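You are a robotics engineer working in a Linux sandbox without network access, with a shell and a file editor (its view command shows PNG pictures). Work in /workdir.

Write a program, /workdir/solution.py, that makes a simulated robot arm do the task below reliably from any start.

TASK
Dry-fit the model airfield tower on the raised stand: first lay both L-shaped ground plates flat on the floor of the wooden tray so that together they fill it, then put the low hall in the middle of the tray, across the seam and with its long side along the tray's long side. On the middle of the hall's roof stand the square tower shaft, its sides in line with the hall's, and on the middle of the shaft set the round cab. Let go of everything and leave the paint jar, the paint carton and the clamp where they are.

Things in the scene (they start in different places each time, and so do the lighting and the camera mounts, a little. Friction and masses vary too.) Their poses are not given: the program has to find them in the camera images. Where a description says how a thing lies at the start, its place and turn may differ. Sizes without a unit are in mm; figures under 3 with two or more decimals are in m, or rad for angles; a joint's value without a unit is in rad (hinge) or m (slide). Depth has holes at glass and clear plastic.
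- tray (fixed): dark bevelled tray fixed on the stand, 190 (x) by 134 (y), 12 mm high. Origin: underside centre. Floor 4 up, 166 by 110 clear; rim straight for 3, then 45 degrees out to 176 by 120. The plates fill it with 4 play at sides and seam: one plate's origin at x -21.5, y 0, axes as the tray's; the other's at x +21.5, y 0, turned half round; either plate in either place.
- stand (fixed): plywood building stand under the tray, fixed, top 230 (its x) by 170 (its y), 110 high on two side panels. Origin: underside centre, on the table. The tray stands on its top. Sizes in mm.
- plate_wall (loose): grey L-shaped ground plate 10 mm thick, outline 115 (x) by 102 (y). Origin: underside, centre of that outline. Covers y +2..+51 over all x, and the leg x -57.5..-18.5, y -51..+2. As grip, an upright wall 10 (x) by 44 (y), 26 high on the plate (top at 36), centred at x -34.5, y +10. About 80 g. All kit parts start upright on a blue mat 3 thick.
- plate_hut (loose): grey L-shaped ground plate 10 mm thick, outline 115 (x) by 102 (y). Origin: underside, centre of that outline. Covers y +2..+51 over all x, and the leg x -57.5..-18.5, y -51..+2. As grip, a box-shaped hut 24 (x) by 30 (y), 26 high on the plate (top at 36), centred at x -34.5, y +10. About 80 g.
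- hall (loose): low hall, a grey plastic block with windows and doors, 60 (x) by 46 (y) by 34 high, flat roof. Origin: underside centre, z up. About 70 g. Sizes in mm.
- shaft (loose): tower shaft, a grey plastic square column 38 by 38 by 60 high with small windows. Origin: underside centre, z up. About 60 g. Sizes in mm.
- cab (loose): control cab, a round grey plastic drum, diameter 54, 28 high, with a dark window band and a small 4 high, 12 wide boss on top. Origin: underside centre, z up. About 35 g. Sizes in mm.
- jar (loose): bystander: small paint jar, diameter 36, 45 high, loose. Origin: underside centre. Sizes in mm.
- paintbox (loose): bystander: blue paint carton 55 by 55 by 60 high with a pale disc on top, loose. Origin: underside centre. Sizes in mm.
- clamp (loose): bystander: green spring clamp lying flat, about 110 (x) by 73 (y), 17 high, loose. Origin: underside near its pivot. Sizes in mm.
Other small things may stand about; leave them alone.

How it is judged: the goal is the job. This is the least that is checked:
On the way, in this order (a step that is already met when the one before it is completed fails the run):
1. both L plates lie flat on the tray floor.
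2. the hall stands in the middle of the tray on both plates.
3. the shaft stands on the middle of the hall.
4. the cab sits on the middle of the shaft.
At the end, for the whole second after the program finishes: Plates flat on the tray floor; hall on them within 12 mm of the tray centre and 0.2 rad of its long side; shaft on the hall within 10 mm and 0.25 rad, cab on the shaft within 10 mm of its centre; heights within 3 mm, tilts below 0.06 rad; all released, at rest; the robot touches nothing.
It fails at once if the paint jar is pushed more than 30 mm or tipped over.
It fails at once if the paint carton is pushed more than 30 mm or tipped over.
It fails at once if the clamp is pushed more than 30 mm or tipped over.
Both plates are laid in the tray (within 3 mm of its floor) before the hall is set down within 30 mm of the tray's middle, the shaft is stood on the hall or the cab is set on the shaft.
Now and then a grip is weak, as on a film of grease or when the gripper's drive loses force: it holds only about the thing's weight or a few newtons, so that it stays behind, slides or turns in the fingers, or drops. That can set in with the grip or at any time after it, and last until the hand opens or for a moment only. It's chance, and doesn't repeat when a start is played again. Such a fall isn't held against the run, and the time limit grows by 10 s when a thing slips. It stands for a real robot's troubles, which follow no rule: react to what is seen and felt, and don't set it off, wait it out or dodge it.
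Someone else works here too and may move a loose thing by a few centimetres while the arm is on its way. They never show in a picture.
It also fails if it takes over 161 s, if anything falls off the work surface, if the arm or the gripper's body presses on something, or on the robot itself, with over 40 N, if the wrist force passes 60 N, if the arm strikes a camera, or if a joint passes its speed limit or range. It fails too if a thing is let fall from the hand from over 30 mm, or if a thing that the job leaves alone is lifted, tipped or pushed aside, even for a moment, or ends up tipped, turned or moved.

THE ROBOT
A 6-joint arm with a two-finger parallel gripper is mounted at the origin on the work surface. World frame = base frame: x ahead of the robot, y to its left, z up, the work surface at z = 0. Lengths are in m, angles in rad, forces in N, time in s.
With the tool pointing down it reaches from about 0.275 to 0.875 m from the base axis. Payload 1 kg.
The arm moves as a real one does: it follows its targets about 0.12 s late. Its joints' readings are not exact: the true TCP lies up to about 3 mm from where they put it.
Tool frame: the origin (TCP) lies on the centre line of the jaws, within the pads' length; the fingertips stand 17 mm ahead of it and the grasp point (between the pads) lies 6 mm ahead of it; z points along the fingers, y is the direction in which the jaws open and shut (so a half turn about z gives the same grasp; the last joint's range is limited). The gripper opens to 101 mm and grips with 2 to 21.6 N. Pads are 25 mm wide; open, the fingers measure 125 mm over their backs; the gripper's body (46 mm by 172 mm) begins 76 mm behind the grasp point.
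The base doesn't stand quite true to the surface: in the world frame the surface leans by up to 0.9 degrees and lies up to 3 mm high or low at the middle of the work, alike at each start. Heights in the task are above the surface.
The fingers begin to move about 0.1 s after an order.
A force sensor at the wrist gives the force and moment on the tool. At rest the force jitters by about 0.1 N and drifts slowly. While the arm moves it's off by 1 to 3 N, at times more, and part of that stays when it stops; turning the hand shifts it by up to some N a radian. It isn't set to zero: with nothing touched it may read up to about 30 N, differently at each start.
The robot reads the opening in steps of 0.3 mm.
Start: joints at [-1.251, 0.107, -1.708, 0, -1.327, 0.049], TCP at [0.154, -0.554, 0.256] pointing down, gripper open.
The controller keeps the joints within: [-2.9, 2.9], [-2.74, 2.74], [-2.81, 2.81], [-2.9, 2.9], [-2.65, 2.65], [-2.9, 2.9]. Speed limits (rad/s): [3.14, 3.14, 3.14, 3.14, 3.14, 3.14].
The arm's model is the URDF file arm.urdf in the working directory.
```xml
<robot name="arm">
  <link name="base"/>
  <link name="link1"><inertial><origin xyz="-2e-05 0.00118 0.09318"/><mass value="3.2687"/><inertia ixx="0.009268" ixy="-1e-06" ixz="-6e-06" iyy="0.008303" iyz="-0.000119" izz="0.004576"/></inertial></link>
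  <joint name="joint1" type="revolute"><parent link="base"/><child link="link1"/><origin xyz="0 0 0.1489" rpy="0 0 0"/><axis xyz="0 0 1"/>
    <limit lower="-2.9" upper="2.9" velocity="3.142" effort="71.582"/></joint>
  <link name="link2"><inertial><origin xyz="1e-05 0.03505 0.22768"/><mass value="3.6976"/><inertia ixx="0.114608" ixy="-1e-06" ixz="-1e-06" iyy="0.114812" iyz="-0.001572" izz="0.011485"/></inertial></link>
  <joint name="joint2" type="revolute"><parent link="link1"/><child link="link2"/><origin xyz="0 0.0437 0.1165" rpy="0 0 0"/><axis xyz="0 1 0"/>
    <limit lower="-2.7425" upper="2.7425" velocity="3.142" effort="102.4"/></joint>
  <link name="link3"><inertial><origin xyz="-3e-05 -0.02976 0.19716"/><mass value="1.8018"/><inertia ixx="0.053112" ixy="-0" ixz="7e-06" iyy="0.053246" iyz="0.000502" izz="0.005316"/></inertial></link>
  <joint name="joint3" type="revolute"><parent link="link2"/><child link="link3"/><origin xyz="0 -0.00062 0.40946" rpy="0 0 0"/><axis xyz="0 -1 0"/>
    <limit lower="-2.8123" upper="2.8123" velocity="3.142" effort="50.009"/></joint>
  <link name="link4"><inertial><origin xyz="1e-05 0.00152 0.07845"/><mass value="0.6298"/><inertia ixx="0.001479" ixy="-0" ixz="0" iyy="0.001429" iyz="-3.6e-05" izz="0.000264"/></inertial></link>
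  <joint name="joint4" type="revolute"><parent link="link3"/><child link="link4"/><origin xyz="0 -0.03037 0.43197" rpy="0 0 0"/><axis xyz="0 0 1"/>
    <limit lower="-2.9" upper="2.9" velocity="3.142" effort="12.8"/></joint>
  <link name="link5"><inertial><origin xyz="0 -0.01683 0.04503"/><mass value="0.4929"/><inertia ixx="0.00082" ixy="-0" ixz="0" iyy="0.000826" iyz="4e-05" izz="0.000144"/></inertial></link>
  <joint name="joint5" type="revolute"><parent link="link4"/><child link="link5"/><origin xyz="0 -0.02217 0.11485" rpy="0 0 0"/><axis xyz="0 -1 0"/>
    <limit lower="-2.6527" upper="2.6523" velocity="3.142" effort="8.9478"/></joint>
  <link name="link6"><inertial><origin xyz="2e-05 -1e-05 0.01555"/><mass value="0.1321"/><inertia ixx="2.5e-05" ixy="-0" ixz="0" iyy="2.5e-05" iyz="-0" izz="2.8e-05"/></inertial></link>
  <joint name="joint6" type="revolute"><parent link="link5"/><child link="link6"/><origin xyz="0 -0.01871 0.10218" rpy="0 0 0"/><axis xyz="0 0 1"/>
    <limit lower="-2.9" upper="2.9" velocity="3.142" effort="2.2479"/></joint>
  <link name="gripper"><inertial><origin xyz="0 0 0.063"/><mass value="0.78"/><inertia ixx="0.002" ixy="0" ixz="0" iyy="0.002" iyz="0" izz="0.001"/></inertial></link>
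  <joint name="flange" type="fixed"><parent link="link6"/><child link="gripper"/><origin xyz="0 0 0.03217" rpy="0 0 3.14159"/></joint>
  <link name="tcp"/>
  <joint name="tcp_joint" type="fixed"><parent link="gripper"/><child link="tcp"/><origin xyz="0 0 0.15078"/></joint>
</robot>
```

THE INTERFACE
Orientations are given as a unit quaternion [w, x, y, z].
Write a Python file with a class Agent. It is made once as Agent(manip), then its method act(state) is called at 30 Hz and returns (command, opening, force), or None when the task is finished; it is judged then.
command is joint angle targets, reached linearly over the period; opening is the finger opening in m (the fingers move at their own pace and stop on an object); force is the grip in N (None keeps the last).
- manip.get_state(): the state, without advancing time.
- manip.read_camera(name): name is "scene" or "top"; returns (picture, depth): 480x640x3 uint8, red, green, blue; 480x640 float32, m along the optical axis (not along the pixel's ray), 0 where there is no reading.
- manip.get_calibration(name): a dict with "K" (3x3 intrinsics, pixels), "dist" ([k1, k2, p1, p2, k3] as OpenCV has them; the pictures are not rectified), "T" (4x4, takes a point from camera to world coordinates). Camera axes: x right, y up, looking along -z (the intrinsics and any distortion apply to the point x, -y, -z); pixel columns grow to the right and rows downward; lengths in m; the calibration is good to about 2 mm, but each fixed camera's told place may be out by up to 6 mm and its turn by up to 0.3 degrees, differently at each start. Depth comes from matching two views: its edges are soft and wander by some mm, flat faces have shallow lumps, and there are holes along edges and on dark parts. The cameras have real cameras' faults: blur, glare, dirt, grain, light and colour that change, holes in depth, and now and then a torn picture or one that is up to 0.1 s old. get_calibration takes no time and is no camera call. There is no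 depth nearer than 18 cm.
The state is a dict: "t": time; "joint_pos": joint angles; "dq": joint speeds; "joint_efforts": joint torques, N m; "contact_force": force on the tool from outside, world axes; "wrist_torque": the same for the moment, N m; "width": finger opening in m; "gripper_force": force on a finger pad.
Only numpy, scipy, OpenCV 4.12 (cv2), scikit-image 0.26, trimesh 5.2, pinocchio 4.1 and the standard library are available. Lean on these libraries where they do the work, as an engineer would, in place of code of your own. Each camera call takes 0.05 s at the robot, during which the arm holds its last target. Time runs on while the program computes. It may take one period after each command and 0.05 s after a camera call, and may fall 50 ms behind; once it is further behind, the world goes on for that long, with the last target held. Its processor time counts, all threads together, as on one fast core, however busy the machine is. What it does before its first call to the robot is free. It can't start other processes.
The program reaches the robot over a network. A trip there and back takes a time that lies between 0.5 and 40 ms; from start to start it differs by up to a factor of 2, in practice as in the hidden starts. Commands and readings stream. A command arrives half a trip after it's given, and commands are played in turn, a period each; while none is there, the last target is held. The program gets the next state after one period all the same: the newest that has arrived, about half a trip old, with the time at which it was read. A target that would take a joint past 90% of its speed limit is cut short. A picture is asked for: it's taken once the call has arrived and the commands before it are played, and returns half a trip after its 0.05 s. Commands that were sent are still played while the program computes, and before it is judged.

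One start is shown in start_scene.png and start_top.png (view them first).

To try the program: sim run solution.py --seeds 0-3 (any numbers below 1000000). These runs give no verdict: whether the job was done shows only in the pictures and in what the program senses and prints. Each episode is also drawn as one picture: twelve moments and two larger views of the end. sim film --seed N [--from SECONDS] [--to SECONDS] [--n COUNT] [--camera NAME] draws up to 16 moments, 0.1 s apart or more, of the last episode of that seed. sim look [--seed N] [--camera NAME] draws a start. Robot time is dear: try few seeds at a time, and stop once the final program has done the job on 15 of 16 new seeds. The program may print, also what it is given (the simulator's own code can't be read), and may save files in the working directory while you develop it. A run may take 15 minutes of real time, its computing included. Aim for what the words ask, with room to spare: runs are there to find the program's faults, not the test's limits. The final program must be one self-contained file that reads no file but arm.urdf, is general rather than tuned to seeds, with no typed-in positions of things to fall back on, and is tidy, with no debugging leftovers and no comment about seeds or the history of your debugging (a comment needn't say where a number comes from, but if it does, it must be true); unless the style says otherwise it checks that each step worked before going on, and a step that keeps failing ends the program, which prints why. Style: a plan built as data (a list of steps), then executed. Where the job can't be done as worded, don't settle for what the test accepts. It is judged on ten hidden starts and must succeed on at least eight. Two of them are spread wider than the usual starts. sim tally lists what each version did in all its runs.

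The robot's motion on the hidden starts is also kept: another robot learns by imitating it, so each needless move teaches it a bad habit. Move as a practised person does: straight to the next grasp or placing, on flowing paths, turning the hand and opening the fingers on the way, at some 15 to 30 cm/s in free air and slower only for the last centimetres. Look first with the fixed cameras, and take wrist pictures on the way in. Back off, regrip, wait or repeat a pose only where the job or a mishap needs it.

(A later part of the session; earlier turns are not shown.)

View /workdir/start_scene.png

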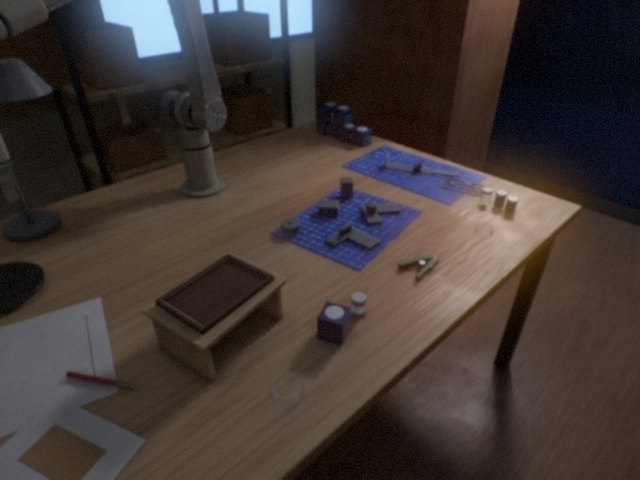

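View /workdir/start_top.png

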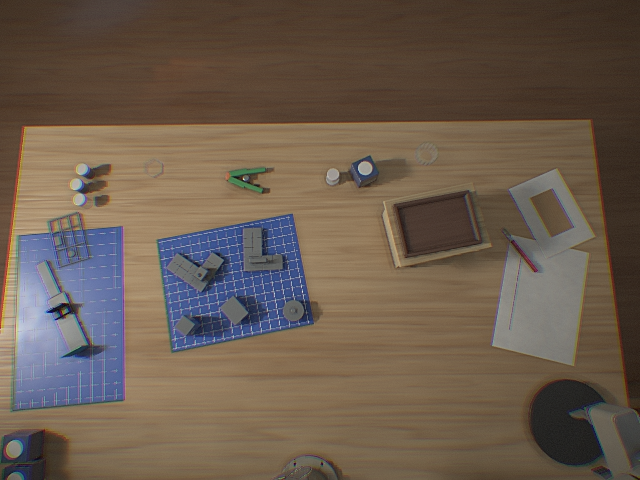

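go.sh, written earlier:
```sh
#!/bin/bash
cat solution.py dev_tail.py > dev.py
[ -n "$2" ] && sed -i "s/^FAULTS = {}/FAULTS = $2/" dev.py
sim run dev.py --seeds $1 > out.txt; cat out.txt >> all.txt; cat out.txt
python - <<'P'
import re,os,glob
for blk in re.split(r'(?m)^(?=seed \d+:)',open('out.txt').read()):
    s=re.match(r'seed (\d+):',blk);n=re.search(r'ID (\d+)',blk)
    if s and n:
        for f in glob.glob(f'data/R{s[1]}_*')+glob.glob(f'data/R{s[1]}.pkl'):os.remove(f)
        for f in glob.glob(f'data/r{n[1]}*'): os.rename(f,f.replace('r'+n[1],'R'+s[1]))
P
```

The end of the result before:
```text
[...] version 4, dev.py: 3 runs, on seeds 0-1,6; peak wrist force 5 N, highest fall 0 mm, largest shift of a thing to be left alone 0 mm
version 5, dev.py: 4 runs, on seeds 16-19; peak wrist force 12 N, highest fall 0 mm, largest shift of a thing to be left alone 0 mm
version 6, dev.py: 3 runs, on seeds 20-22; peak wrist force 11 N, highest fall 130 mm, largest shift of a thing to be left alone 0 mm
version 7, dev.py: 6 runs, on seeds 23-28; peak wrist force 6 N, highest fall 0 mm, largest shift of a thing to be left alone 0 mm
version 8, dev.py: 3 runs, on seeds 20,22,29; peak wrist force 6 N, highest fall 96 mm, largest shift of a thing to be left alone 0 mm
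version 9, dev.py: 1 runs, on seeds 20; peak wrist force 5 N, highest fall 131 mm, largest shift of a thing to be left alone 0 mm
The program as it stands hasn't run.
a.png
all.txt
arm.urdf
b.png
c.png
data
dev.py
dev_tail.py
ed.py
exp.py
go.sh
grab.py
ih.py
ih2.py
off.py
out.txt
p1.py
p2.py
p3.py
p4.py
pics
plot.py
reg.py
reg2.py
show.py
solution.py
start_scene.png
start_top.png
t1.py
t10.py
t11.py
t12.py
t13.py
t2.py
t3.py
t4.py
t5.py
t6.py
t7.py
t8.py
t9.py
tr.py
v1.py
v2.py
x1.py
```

```bash
cd /workdir && sed -n 700,1010p solution.py
```

```bash
cd /workdir && sed -n 1010,1310p solution.py; cat go.sh dev_tail.py
```

```text

def place_for(T):
    """The place for a hand pose, with the yaw that keeps the last joint within half a turn."""
    roll, pitch, yaw = pin.rpy.matrixToRpy(T[:3, :3])
    bearing = np.arctan2(T[1, 3], T[0, 3])
    return np.r_[T[:3, 3], bearing + wrap(yaw - bearing), pitch, roll]


def upward(dz):
    return np.array([0, 0, dz, 0, 0, 0])


def vertical(dz, speed, ramp=0.35):
    return Stroke(upward(dz), speed, ramp)


def arch(start, goal, terrain, solids_at, margin):
    """The strokes of a path that keeps the moved solids `margin` above the terrain.

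    `solids_at` is a list of (solids, pose in the hand's frame). The strokes overlap as far as
    the terrain lets them, and the path stays low until it has to rise.
    """
    pooled = cv2.dilate(terrain, np.ones((3, 3)))[::3, ::3]
    cells = np.argwhere(pooled > 8 * MM)
    spots, tops = centres_of(3 * cells), pooled[tuple(cells.T)]
    leaning = abs(np.r_[start[4:], goal[4:]]).max() > 0.3
    across = Stroke((goal - start) * [1, 1, 0, 1, 1, 1], TRAVEL_SPEED * (0.6 if leaning else 1), 0.5)
    t = np.arange(0, across.end + DT, DT)
    moved = across.at(t)
    distance = cdist(start[:2] + moved[:, :2], spots)
    needed = np.full(len(t), -np.inf)
    for solids, T in solids_at:
        corners = np.vstack([apply(pose(0, 0, 0, *end[3:]) @ T, corners_of(solids)) for end in (start, goal)])
        radius = np.linalg.norm(corners[:, :2], axis=1).max() + 12 * MM
        ground = np.where(distance < radius, tops, MAT).max(1, initial=MAT)
        needed = np.maximum(needed, ground + margin - corners[:, 2].min())
    gone, to_go = (np.linalg.norm(d * [1, 1, 0, 0.07, 0.07, 0.07], axis=1) for d in (moved, across.delta - moved))
    needed[np.minimum(gone, to_go) < 2 * MM] = -np.inf

    top = max(start[2], goal[2], needed.max() + 10 * MM)
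    low = np.clip(needed[gone < 0.08].max() + 10 * MM, start[2], top)
    low = low if top - low > 0.04 else top
    lift, down = vertical(low - start[2], RISE_SPEED), vertical(goal[2] - top, RISE_SPEED)
    rise = vertical(top - low, RISE_SPEED).following(lift)

    def grazes(*strokes):
        return (start[2] + sum(s.at(t + across.start)[:, 2] for s in strokes) < needed).any()

    while across.start < rise.end and grazes(lift, rise):
        across.start += DT
    while top > low and rise.end < across.end:
        rise.start += DT
        if grazes(lift, rise):
            rise.start -= DT
            break
    down.start = max(across.end - down.end, down.following(rise).start)
    while down.start < across.end and grazes(lift, rise, down):
        down.start += DT
    return Arch(lift, rise, across, down)


class HandEye:
    """A Kalman filter on how far the top camera's frame is offset from the robot's.

    The state is the offset (x, y) at large, and what is added to it around the tray.
    """

    def __init__(self, offset=(0, 0), tray=(0, 0)):
        self.mean, self.tray = np.r_[offset, 0.0, 0.0], np.array(tray)
        self.covariance = np.diag(np.array([3.4, 3.4, 1.6, 1.6]) * MM) ** 2

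    def at(self, xy):
        nearness = np.exp(-(np.linalg.norm(xy - self.tray) / 0.25) ** 4)
        return np.c_[np.eye(2), nearness * np.eye(2)]

    def offset(self, xy):
        return self.at(xy) @ self.mean

    def effect(self, pick, put):
        """How the state's error displaces a part that is carried between two hand places.

        The pads centre the part between them, so of the error at the pick only the share along
        the pads is carried over.
        """
        return self.at(put[:2]) - np.outer(pose(*put)[:2, 0], pose(*pick)[:2, 0]) @ self.at(pick[:2])

    def spread(self, pick, put):
        H = self.effect(pick, put)
        return H @ self.covariance @ H.T + (0.9 * MM) ** 2 * np.eye(2)

    def learn(self, pick, put, displacement):
        H = self.effect(pick, put)
        gain = self.covariance @ H.T @ np.linalg.inv(self.spread(pick, put))
        self.mean = self.mean + gain @ displacement
        self.covariance = (np.eye(4) - gain @ H) @ self.covariance


class Arm:
    """Streams hand places as joint targets. Its moves are generators that yield a command a period."""

    def __init__(self):
        self.model = pin.buildModelFromUrdf("arm.urdf")
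        self.data = self.model.createData()
        self.tcp = self.model.getFrameId("tcp")
        self.forces = deque(maxlen=18)
        self.hand_eye = HandEye()

    def sense(self, state):
        self.state = state
        self.forces.append(state["contact_force"])

    def start(self):
        self.q, self.opening = np.array(self.state["joint_pos"]), self.state["width"]
        self.reframe()

    def reframe(self):
        """Reads the hand place off the joint targets, as is needed when the hand-eye offset has changed."""
        self.place = place_for(self.hand_pose(self.q))

    def hand_pose(self, q):
        pin.framesForwardKinematics(self.model, self.data, np.array(q))
        T = SURFACE_FROM_BASE @ self.data.oMf[self.tcp].homogeneous @ np.linalg.inv(HAND_TO_TCP)
        return pose(*self.hand_eye.offset(T[:2, 3])) @ T

    def measured(self):
        return self.hand_pose(self.state["joint_pos"])

    def bodies(self):
        return [(fingers(self.state["width"]) + HAND_BODY, self.measured())]

    def resting_force(self):
        """The force sensor's reading of a moment ago, against which a new contact shows."""
        return np.median(list(self.forces)[:12], axis=0)

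    def solve(self, place, q):
        """Joint angles near q for a hand place, and whether the arm can take them."""
        goal = pin.SE3(BASE_FROM_SURFACE @ pose(*-self.hand_eye.offset(place[:2])) @ pose(*place) @ HAND_TO_TCP)
        for _ in range(30):
            pin.framesForwardKinematics(self.model, self.data, q)
            error = pin.log6(self.data.oMf[self.tcp].actInv(goal)).vector
            if np.linalg.norm(error) < 1e-5:
                return q, (abs(q) < self.model.upperPositionLimit - JOINT_MARGIN).all()
            J = pin.computeFrameJacobian(self.model, self.data, q, self.tcp)
            step = J.T @ np.linalg.solve(J @ J.T + 1e-5 * np.eye(6), error)
            q = q + step / max(1, abs(step).max() / 0.4)
        return q, False

    def can_pass(self, places):
        """Whether the arm can go through the places in turn, its wrist kept bent."""
        q = self.q
        for a, b in zip([self.place, *places], places):
            for place in np.linspace(a, b, 5)[1:]:
                q, reached = self.solve(place, q)
                if not reached or abs(q[4]) < 0.35:
                    return False
        return True

    def command(self):
        limit = self.model.upperPositionLimit - JOINT_MARGIN / 2
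        self.q = np.clip(self.solve(self.place, self.q)[0], -limit, limit)
        return self.q, self.opening, GRIP_FORCE

    def hold(self, seconds, until=lambda: False):
        for _ in range(round(seconds / DT)):
            yield self.command()
            if until():
                return

    def follow(self, strokes, watch=lambda t: None):
        """Plays the strokes. If `watch` names an event on the way, stops and returns it."""
        origin, end = self.place, max(s.end for s in strokes)
        t, rate, event = 0.0, 1.0, None
        while t < end and rate > 0:
            t += rate * DT
            self.place = origin + sum(s.at(t) for s in strokes)
            yield self.command()
            bumped = np.linalg.norm(self.state["contact_force"] - self.resting_force()) > BUMP_FORCE
            event = event or watch(t) or ("bump" if bumped else None)
            if event:
                rate = rate - 0.2 if event == "lost" else 0
        return event

    def descend(self, strokes, fast, slow, watch=lambda t: None):
        """Like `follow`, but stops with "touch" on an upward force: a firm one from the start of
        the stroke `fast`, and a light one once the stroke `slow` has taken over."""
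        rest = self.resting_force()[2]

        def guard(t):
            nonlocal rest
            if t < slow.start + 0.2:
                rest = self.resting_force()[2]
            limit = TOUCH_FORCE if t > slow.start + slow.ramp else FIRM_FORCE
            return "touch" if t > fast.start and self.state["contact_force"][2] - rest > limit else watch(t)

        return (yield from self.follow(strokes, guard))

    def ease_off(self):
        """Takes the target back to where the hand is, so that it stops pressing."""
        back = self.measured()[:3, 3] - self.place[:3]
        yield from self.follow([Stroke([*back, 0, 0, 0], NEAR_SPEED, 0.1)])


# ---------------------------------------------------------------- the job

@dataclass(frozen=True)
class Step:
    """Set `part` on `base`, at `seat` in the base's frame, to within `near` (m) and `aligned` (rad)."""
    part: str
    base: str
    seat: np.ndarray
    near: float
    aligned: float


@dataclass(frozen=True)
class Grasp:
    grip: Grip
    opening: float
    pick: np.ndarray        # hand places
    put: np.ndarray
    cost: float


def build_plan(effort):
    """The steps of the job, with the plates in the order and places for which `effort` is least."""
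    seats = [pose(-21.5 * MM, 0, TRAY_FLOOR), pose(21.5 * MM, 0, TRAY_FLOOR, np.pi)]
    layouts = [[Step(name, "tray", seat, 6 * MM, 0.08) for name, seat in zip(names, order)]
               for names in permutations(PLATES) for order in permutations(seats)]
    return min(layouts, key=effort) + [
        Step("hall", "tray", pose(z=TRAY_FLOOR + 10 * MM), 8 * MM, 0.14),
        Step("shaft", "hall", pose(z=34 * MM), 7 * MM, 0.2),
        Step("cab", "shaft", pose(z=60 * MM), 8 * MM, np.pi),
    ]


class Agent:
    TRIES = 6
    HOVER = 25 * MM         # above a part before picking it, and above its seat before setting it down
    OVERRUN = 4.5 * MM      # how far below its seat a part is taken in search of contact

    def __init__(self, manip):
        self.manip, self.world, self.arm = manip, World(), Arm()
        self.set_down = None        # (part, grasp, pose by the arm's reckoning) until the next look
        self.slipped = False        # whether the grip has weakened during the present carry
        self.last_held = None       # the pose in which the part was last felt in the fingers
        self.disturbed = set()      # parts that may have moved since they were last seen
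        self.fallen = set()
        self.setbacks = Counter()
        self.commands = self.run()

    def act(self, state):
        self.arm.sense(state)
        try:
            return next(self.commands, None)
        except Failure as failure:
            print(f"Stopped: {failure}.")
            return None

    def run(self):
        self.arm.start()
        offset = self.world.survey(self.manip, self.arm.bodies())
        self.arm.hand_eye = HandEye(offset, self.world.poses["tray"][:2, 3])
        self.arm.reframe()
        self.home = self.arm.place
        self.plan = build_plan(self.effort)
        yield from self.execute(self.plan)
        print("The tower stands.")
        for name in sorted(self.fallen.difference(PLATES)):
            print(f"The {name} fell on the way, and the cameras can't tell whether it is now upside down.")

    def execute(self, plan):
        """Works through the steps, going back to one that the next look shows to have failed."""
        done, trouble = 0, None
        while True:
            # After a mishap the look is taken from where the hand is.
            if not trouble:
                yield from self.approach(plan[done]) if done < len(plan) else self.withdraw()
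            yield from self.inspect(plan[max(done - 1, 0):done + 1], plan[done + 1:])
            self.learn_offset()
            trouble = None
            if done and not self.is_met(plan[done - 1]):
                done -= 1
                self.note(plan[done], "it does not sit where it should")
            elif done == len(plan):
                return
            elif self.is_met(plan[done]):
                done += 1
            elif np.linalg.norm(self.world.poses[plan[done].part][:2, 3] - self.arm.place[:2]) < 0.1:
                trouble = yield from self.transfer(plan[done])
                if trouble:
                    self.note(plan[done], trouble)
                else:
                    done += 1

    def note(self, step, trouble):
        self.setbacks[step.part] += 1
        print(f"{step.part}: {trouble}")
        if self.setbacks[step.part] >= self.TRIES:
            raise Failure(f"{self.TRIES} tries with the {step.part} have failed, the last because {trouble}")

    # Goals and checks

    def effort(self, steps):
        """The turning and travel that it takes to lay the plates as the steps say."""
        poses = self.world.poses
        grasps = [self.best_grasp(step.part, poses[step.base] @ step.seat) for step in steps]
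        if not all(grasps):
            return np.inf
        first, second = grasps
        way = [self.arm.place, first.pick, first.put, second.pick, second.put]
        moves = np.diff(way, axis=0)
```

```text
        moves = np.diff(way, axis=0)
        return (5 * np.linalg.norm(moves[:, :2], axis=1).sum() + abs(moves[:, 3]).sum()
                + first.grip.penalty + second.grip.penalty)

    def goal(self, step):
        poses = self.world.poses
        base = poses[step.base]
        if step.part not in PLATES:
            return pose(*base[:3, 3], yaw_of(base)) @ step.seat
        # The rim is bevelled and the seam is not, so the seam gets the larger share of the play.
        outward = np.array([-1, 1])
        other = next(s for s in self.plan if s.part in PLATES and s is not step)
        taken = self.error(other)[:2, 3] * outward if self.is_met(other) else 0
        return base @ step.seat @ pose(*outward * np.clip((3 * MM - taken) / 2, 0, 3.5 * MM))

    def error(self, step):
        return np.linalg.inv(self.world.poses[step.base] @ step.seat) @ self.world.poses[step.part]

    def is_met(self, step):
        error = self.error(step)
        return (np.linalg.norm(error[:2, 3]) < step.near and abs(error[2, 3]) < 3 * MM and tilt_of(error) < 0.04
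                and abs(wrap(yaw_of(error), PARTS[step.part].period)) < step.aligned)

    def inspect(self, needed, later):
        """Brings the steps' parts up to date, taking the arm out of view if a needed one can't be found."""
        names = sorted((step.part for step in needed + later), key=lambda name: name not in self.disturbed)
        for attempt in range(3):
            if attempt == 2:
                yield from self.travel(self.home, self.arm.opening)
            views = self.world.look(self.arm.bodies(), shots=(1 + attempt,) * 2)
            missing = {name for name in names if not self.world.update(views, name, name in self.disturbed)}
            self.disturbed = self.disturbed.difference(names) | missing
            names = [step.part for step in needed if step.part in missing]
            if not names:
                return
        raise Failure(f"the {names[0]} can't be found in a pose in which it can be gripped")

    def learn_offset(self):
        """Compares where the last part is seen with where the arm reckons it has set it down."""
        if self.set_down:
            name, grasp, reckoned = self.set_down
            displacement = (self.world.poses[name] - reckoned)[:2, 3]
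            if np.linalg.norm(displacement) < 10 * MM:
                self.arm.hand_eye.learn(grasp.pick, grasp.put, displacement)
                self.arm.reframe()
        self.set_down = None

    # Choosing a grasp

    def choose_grasp(self, step):
        grasp = self.best_grasp(step.part, self.goal(step))
        if not grasp:
            raise Failure(f"there is no way to grip the {step.part} where it lies")
        return grasp

    def best_grasp(self, name, goal):
        """The grasp that fits between the neighbours, here and at the goal, with the least turning."""
        part, here, terrain = PARTS[name], self.world.poses[name], self.world.terrain(name)
        goals = [goal @ pose(yaw=yaw) for yaw in np.arange(0, 2 * np.pi - 0.01, part.period)]
        picks = [(grip, place_for(here @ grip.hand)) for grip in part.grips if tilt_of(here @ grip.hand) < 1.0]
        costs = [abs(pick[3] - self.arm.place[3]) + 2 * abs(pick[4]) + 20 * abs(pick[5]) + grip.penalty
                 for grip, pick in picks]
        best = None
        for i in np.argsort(costs):
            grip, pick = picks[i]
            if best and costs[i] >= best.cost:
                break
            room = next((r for r in (14, 9, 5) if self.fits(pick, grip.width + 2 * r * MM, terrain)), None)
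            if room is None:
                continue
            for put in sorted((place_for(T @ grip.hand) for T in goals), key=lambda put: abs(put[3] - pick[3])):
                cost = costs[i] + 1.2 * abs(put[3] - pick[3]) + 0.5 * (14 - room)
                if best and cost >= best.cost:
                    break
                if self.fits(put, grip.width, terrain) and self.arm.can_pass([pick, put]):
                    best = Grasp(grip, grip.width + 2 * room * MM, pick, put, cost)
        return best

    @staticmethod
    def fits(place, opening, terrain):
        """Whether the fingers and the body of the hand at a place are clear of the terrain."""
        x, y = np.mgrid[-1:1:7j, 0:1:4j].reshape(2, -1)
        points = [np.c_[14 * MM * x, side * (opening / 2 + 16 * MM * y), np.full(x.size, z)]
                  for side in (-1, 1) for z in (-TIP, 30 * MM)]
        x, y = np.mgrid[-1:1:5j, -1:1:15j].reshape(2, -1)
        points.append(np.c_[26 * MM * x, 90 * MM * y, np.full(x.size, 74 * MM)])
        points = apply(pose(*place), np.vstack(points))
        return (height_at(terrain, points[:, :2]) < points[:, 2] + 1 * MM).all()

    # Moves

    def path(self, goal, opening, carried=None, grip=None):
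        moved = [(fingers(max(opening, self.arm.state["width"])), np.eye(4)), (HAND_BODY[:1], np.eye(4))]
        if carried:
            moved.append((PARTS[carried].solids, np.linalg.inv(grip.hand)))
        # The bystanders are not tracked, so they get a berth wide enough for having been moved.
        terrain = np.maximum(self.world.terrain(carried), cv2.dilate(self.world.clutter, np.ones((31, 31))))
        return arch(self.arm.place, goal, terrain, moved, (20 if carried else 12) * MM)

    def travel(self, goal, opening):
        """Moves the empty hand, setting the fingers once it is clear of what it has let go of."""
        arm = self.arm
        for _ in range(2):
            path = self.path(goal, opening)

            def set_fingers(t):
                if t > path.across.start:
                    arm.opening = opening

            if not (yield from arm.follow(path, set_fingers)):
                return
            yield from arm.ease_off()
            yield from self.withdraw()
        raise Failure("something unseen is in the hand's way")

    def approach(self, step):
        grasp = self.choose_grasp(step)
        hover = grasp.pick.copy()
        hover[2] = height_at(cv2.dilate(self.world.terrain(), np.ones((31, 31))), hover[:2]) + self.HOVER + TIP
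        yield from self.travel(hover, grasp.opening)

    def withdraw(self):
        yield from self.arm.follow([vertical(0.07, RISE_SPEED)])

    def transfer(self, step):
        """Picks a part and sets it on its seat. Returns what went wrong, if anything did."""
        arm, grasp = self.arm, self.choose_grasp(step)
        arm.opening = grasp.opening
        self.disturbed.add(step.part)
        path = self.path(grasp.pick + upward(10 * MM), grasp.opening)
        last = vertical(-10 * MM, NEAR_SPEED, 0.3).following(path.down)
        if (yield from arm.descend([*path, last], path.down, last)):
            yield from self.back_off(grasp)
            return "the fingers met something on the way down"
        while True:
            if not (yield from self.close(grasp)):
                yield from self.back_off(grasp)
                return "the fingers did not close on it"
            event = yield from self.carry(step, grasp)
            if event == "bump":
                self.note(step, "it met something on the way")
                yield from arm.ease_off()
                yield from self.withdraw()
                event = yield from self.carry(step, grasp)
            if event == "weak":
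                self.note(step, "the grip is weak")
                event = yield from self.put_back(grasp)
                if not event:
                    continue
            if event == "lost":
                yield from self.after_loss(step, grasp)
                return "it slipped out of the fingers"
            if event:
                raise Failure(f"something unseen is in the way of the {step.part}")
            if self.is_held_true(step):
                self.set_down = step.part, grasp, self.last_held
            yield from self.release(grasp)
            self.world.poses[step.part] = self.goal(step)
            return None

    def close(self, grasp):
        """Closes the fingers; returns whether they stopped at the part's width."""
        arm, width = self.arm, grasp.grip.width
        arm.opening = 0.0
        yield from arm.hold(1.2, lambda: self.has_lost(grasp) or (
            arm.state["gripper_force"] > 2 and arm.state["width"] < width + 1.5 * MM))
        return abs(arm.state["width"] - width) < 3 * MM

    def has_lost(self, grasp):
        width = grasp.grip.width
        if self.arm.state["width"] > width - min(width / 2, 10 * MM):
            self.last_held = self.arm.measured() @ np.linalg.inv(grasp.grip.hand)
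            return False
        return True

    def is_held_true(self, step):
        """Whether the part was gripped at a well-known pose and has not slid since."""
        return step.part in self.world.surveyed and not self.slipped

    def release(self, grasp):
        arm, width = self.arm, grasp.grip.width
        arm.opening = min(width + 16 * MM, grasp.opening)
        yield from arm.ease_off()
        yield from arm.hold(0.8, lambda: arm.state["width"] > width + 7 * MM)

    def carry(self, step, grasp):
        """Lifts the part, takes it over and lowers it until it touches. Returns an event that cut this short."""
        arm = self.arm
        self.slipped = False

        def watch(t):
            if self.has_lost(grasp):
                return "lost"
            if arm.state["gripper_force"] < 0.75 * GRIP_FORCE and t > 0.1:
                self.slipped = True
                if np.linalg.norm(arm.place[:3] - grasp.pick[:3]) < 0.04:
                    return "weak"
            return None

        slide = self.way_out(step.part)
        if slide is not None and np.linalg.norm(arm.place - grasp.pick) < 5 * MM:
            event = yield from arm.follow([Stroke(slide, NEAR_SPEED)], watch)
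            if event:
                return event
        seat = grasp.put
        path = self.path(seat + upward(self.HOVER), grasp.grip.width, step.part, grasp.grip)
        strokes, before = list(path), path.down
        if step.part in PLATES:
            event = yield from arm.follow(path, watch)
            if event:
                return event
            yield from arm.hold(0.17)
            if self.has_lost(grasp):
                return "lost"
            seat = self.aim_plate(step, grasp)
            before = Stroke((seat - arm.place) * [1, 1, 0, 0, 0, 0], NEAR_SPEED, 0.25)
            strokes = [before]
        near = vertical(3 * MM - self.HOVER, NEAR_SPEED, 0.3).following(before)
        creep = vertical(-3 * MM - self.OVERRUN, TOUCH_SPEED, 0.2).following(near)
        event = yield from arm.descend([*strokes, near, creep], near, creep, watch)
        if event == "touch" and arm.measured()[2, 3] > seat[2] + 12 * MM:
            # Either the part has slid down in the fingers or the reading was false: feel again, slowly.
            yield from arm.ease_off()
            yield from arm.hold(0.4)
            creep = vertical(seat[2] - self.OVERRUN - arm.place[2], TOUCH_SPEED, 0.1)
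            event = yield from arm.descend([creep], creep, creep, watch)
        return None if event == "touch" else event

    def way_out(self, name):
        """The move that frees a part lying under or right beside the edge of the stand's top, if it does."""
        stand, T = self.world.poses["stand"], self.world.poses[name]
        top = THINGS["stand"].outline
        corners = apply(np.linalg.inv(stand) @ T, corners_of(PARTS[name].solids))
        gaps = (corners @ top.normals[:4].T - top.offsets[:4]).min(0)
        if T[2, 3] > STAND_TOP / 2 or gaps.max() > 5 * MM:
            return None
        return np.r_[(10 * MM - gaps.max()) * stand[:2, :3] @ top.normals[gaps.argmax()], 5 * MM, 0, 0, 0]

    def aim_plate(self, step, grasp):
        """Sees how the held plate lies over the tray; returns the hand place that seats it."""
        arm, world, name = self.arm, self.world, step.part
        hand = arm.measured()
        expected = hand @ np.linalg.inv(grasp.grip.hand)
        views, scenery = world.look(arm.bodies()), world.bodies(name)
        fit = fit_depth(views, name, expected, scenery, SHIFT_AND_HEIGHT, 10)
        if fit.score < 0.85:
            sagged = fit_depth(views, name, expected @ pose(z=-10 * MM), scenery, FREE, 10)
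            fit = sagged if sagged.score > fit.score + 0.04 else fit
        if not fit.visible or fit.score < FAIR_SCORE:
            return grasp.put
        shift = fit.pose[:3, 3] - expected[:3, 3]
        slid = shift[2] < -2.5 * MM or tilt_of(fit.pose) > 0.05
        rough = fit.pose if slid else pose(*shift[:2]) @ expected
        sharp, information = fit_edges(views[0], name, rough, 4 * MM, 0, scenery)
        by_edges = information @ np.linalg.inv((1.6 * MM) ** 2 * np.eye(2) + (0.8 * MM) ** 2 * information)
        by_depth = np.eye(2) / (2 * MM) ** 2
        noise = np.linalg.inv(by_edges + by_depth)
        seen = noise @ (by_edges @ (sharp - expected)[:2, 3] + by_depth @ shift[:2])
        spread = arm.hand_eye.spread(grasp.pick, grasp.put)
        if slid or not self.is_held_true(step):
            spread += (6 * MM) ** 2 * np.eye(2)
        plate_xy = expected[:2, 3] + spread @ np.linalg.solve(spread + noise, seen)
        return np.r_[hand[:2, 3] + self.goal(step)[:2, 3] - plate_xy, grasp.put[2:]]

    # Mishaps

    def put_back(self, grasp):
        """Lowers a weakly held part to where it was picked and lets go. Returns "lost" if it fell first."""
        arm = self.arm
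        back = Stroke(grasp.pick - arm.place, NEAR_SPEED / 2, 0.3)
        if (yield from arm.descend([back], back, back, lambda t: "lost" if self.has_lost(grasp) else None)) == "lost":
            return "lost"
        yield from arm.hold(0.1)
        yield from self.release(grasp)
        yield from arm.follow([Stroke(grasp.pick - arm.place, NEAR_SPEED, 0.2)])
        return None

    def back_off(self, grasp):
        arm = self.arm
        arm.opening = max(grasp.opening, min(arm.state["width"] + 10 * MM, 0.1))
        yield from arm.ease_off()
        yield from arm.hold(0.8, lambda: arm.state["width"] > arm.opening - 3 * MM)
        yield from self.withdraw()

    def after_loss(self, step, grasp):
        """Gets the hand clear of a part that has slipped out of it, and guesses where that has landed."""
        T = self.last_held
        ground = max(height_at(self.world.terrain(step.part), T[:2, 3]), MAT)
        self.world.poses[step.part] = pose(*T[:2, 3], ground, yaw_of(T))
        if T[2, 3] - ground > 0.04:
            self.fallen.add(step.part)
        clear = ground + PARTS[step.part].solids[-1].top + self.HOVER + TIP
        self.arm.opening = grasp.opening
        if self.arm.state["contact_force"][2] - self.arm.resting_force()[2] > TOUCH_FORCE:
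            yield from self.arm.ease_off()
        yield from self.arm.follow([vertical(max(clear - self.arm.place[2], 0), RISE_SPEED)])
        yield from self.arm.hold(0.3)
#!/bin/bash
cat solution.py dev_tail.py > dev.py
[ -n "$2" ] && sed -i "s/^FAULTS = {}/FAULTS = $2/" dev.py
sim run dev.py --seeds $1 > out.txt; cat out.txt >> all.txt; cat out.txt
python - <<'P'
import re,os,glob
for blk in re.split(r'(?m)^(?=seed \d+:)',open('out.txt').read()):
    s=re.match(r'seed (\d+):',blk);n=re.search(r'ID (\d+)',blk)
    if s and n:
        for f in glob.glob(f'data/R{s[1]}_*')+glob.glob(f'data/R{s[1]}.pkl'):os.remove(f)
        for f in glob.glob(f'data/r{n[1]}*'): os.rename(f,f.replace('r'+n[1],'R'+s[1]))
P


# ======== dev logging ========
import pickle, time
FAULTS = {}
_A = Agent
def _f(a,k=1e3): return np.round(np.asarray(a)*k,1).tolist()
class Agent(_A):
    def __init__(s, m):
        s.log=[];s.n=0;s.id=None;s.m=m;s.pics=[];s.lastg=0
        super().__init__(m)
        W=s.world
        look0,upd0,sur0=W.look,W.update,W.survey
        def look(robot=(),shots=(1,1)):
            v=look0(robot,shots)
            s.pics.append((s.t(),[(x.colour.astype(np.uint8),x.depth) for x in v],s.arm.state,(s.arm.hand_eye.mean.copy(),s.arm.hand_eye.tray),dict(W.poses)))
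            return v
        def upd(views,name,disturbed=False):
            last=W.poses[name];t0=time.process_time();r=upd0(views,name,disturbed);dt=time.process_time()-t0
            if W.poses[name] is not last or not r:
                d=np.linalg.inv(last)@W.poses[name]
                print(f'  {s.t()} upd {name} {"dist" if disturbed else "MOVED"} ok={r} d={_f(d[:3,3])} yaw {yaw_of(d):.3f} tilt {tilt_of(W.poses[name]):.3f} cpu {dt:.2f}')
            return r
        def sur(m,rb):
            t0=time.process_time();r=sur0(m,rb);print('  survey offset',_f(r),'cpu',round(time.process_time()-t0,2),'tray',_f(W.poses['tray'][:2,3]));return r
        W.look,W.update,W.survey=look,upd,sur
    def t(s): return round(s.arm.state['t'],2)
    def aim_plate(s,step,g):
        r=super().aim_plate(step,g)
        print(f'  {s.t()} aim {step.part} corr {_f(r[:2]-g.put[:2])} he {_f(s.arm.hand_eye.mean)}');return r
    def carry(s,step,g):
        s.cur=(step.part,s.t())
        e=yield from super().carry(step,g)
        s.cur=None
        print(f'  {s.t()} carry {step.part} -> {e} dz {_f(s.arm.measured()[2,3]-g.put[2])} f {_f(s.arm.state["contact_force"]-s.arm.resting_force(),1)} slipped {s.slipped} turn {g.put[3]-g.pick[3]:.2f} w {g.grip.width*1e3:.0f} op {g.opening*1e3:.0f} lean {g.pick[4]:.2f}')
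        return e
    def act(s,st):
        try: c=super().act(st)
        except Exception:
            import traceback;traceback.print_exc();c=None
        if c is not None:
            cur=getattr(s,'cur',None)
            if cur and cur[0] in FAULTS and st['t']-cur[1]>FAULTS[cur[0]]:
                del FAULTS[cur[0]];s.drop=6;print('  INJECT',cur[0],s.t())
            if getattr(s,'drop',0)>0:
                s.drop-=1;c=(c[0],min(st['width']+.004,.1) if s.drop>3 else 0.,c[2])
            s.log.append((st,c,s.arm.place.copy()))
            g=st['gripper_force']
            if cur and g<15<=s.lastg: print(f'  {s.t()} force fell {cur[0]} after {st["t"]-cur[1]:.2f}')
            s.lastg=g
        else:
            cal={k:s.m.get_calibration(k) for k in('top','scene')}
            n='%06d'%(abs(cal['top']['T'][0,3])*1e6);print('ID',n)
            pickle.dump((cal,{k:c.T for k,c in s.world.cameras.items()},s.log,s.world.poses,getattr(s.world,'clutter',None)),open(f'data/r{n}.pkl','wb'))
            for i,p in enumerate(s.pics): pickle.dump(p,open(f'data/r{n}_{i}.pkl','wb'))
        return c
```

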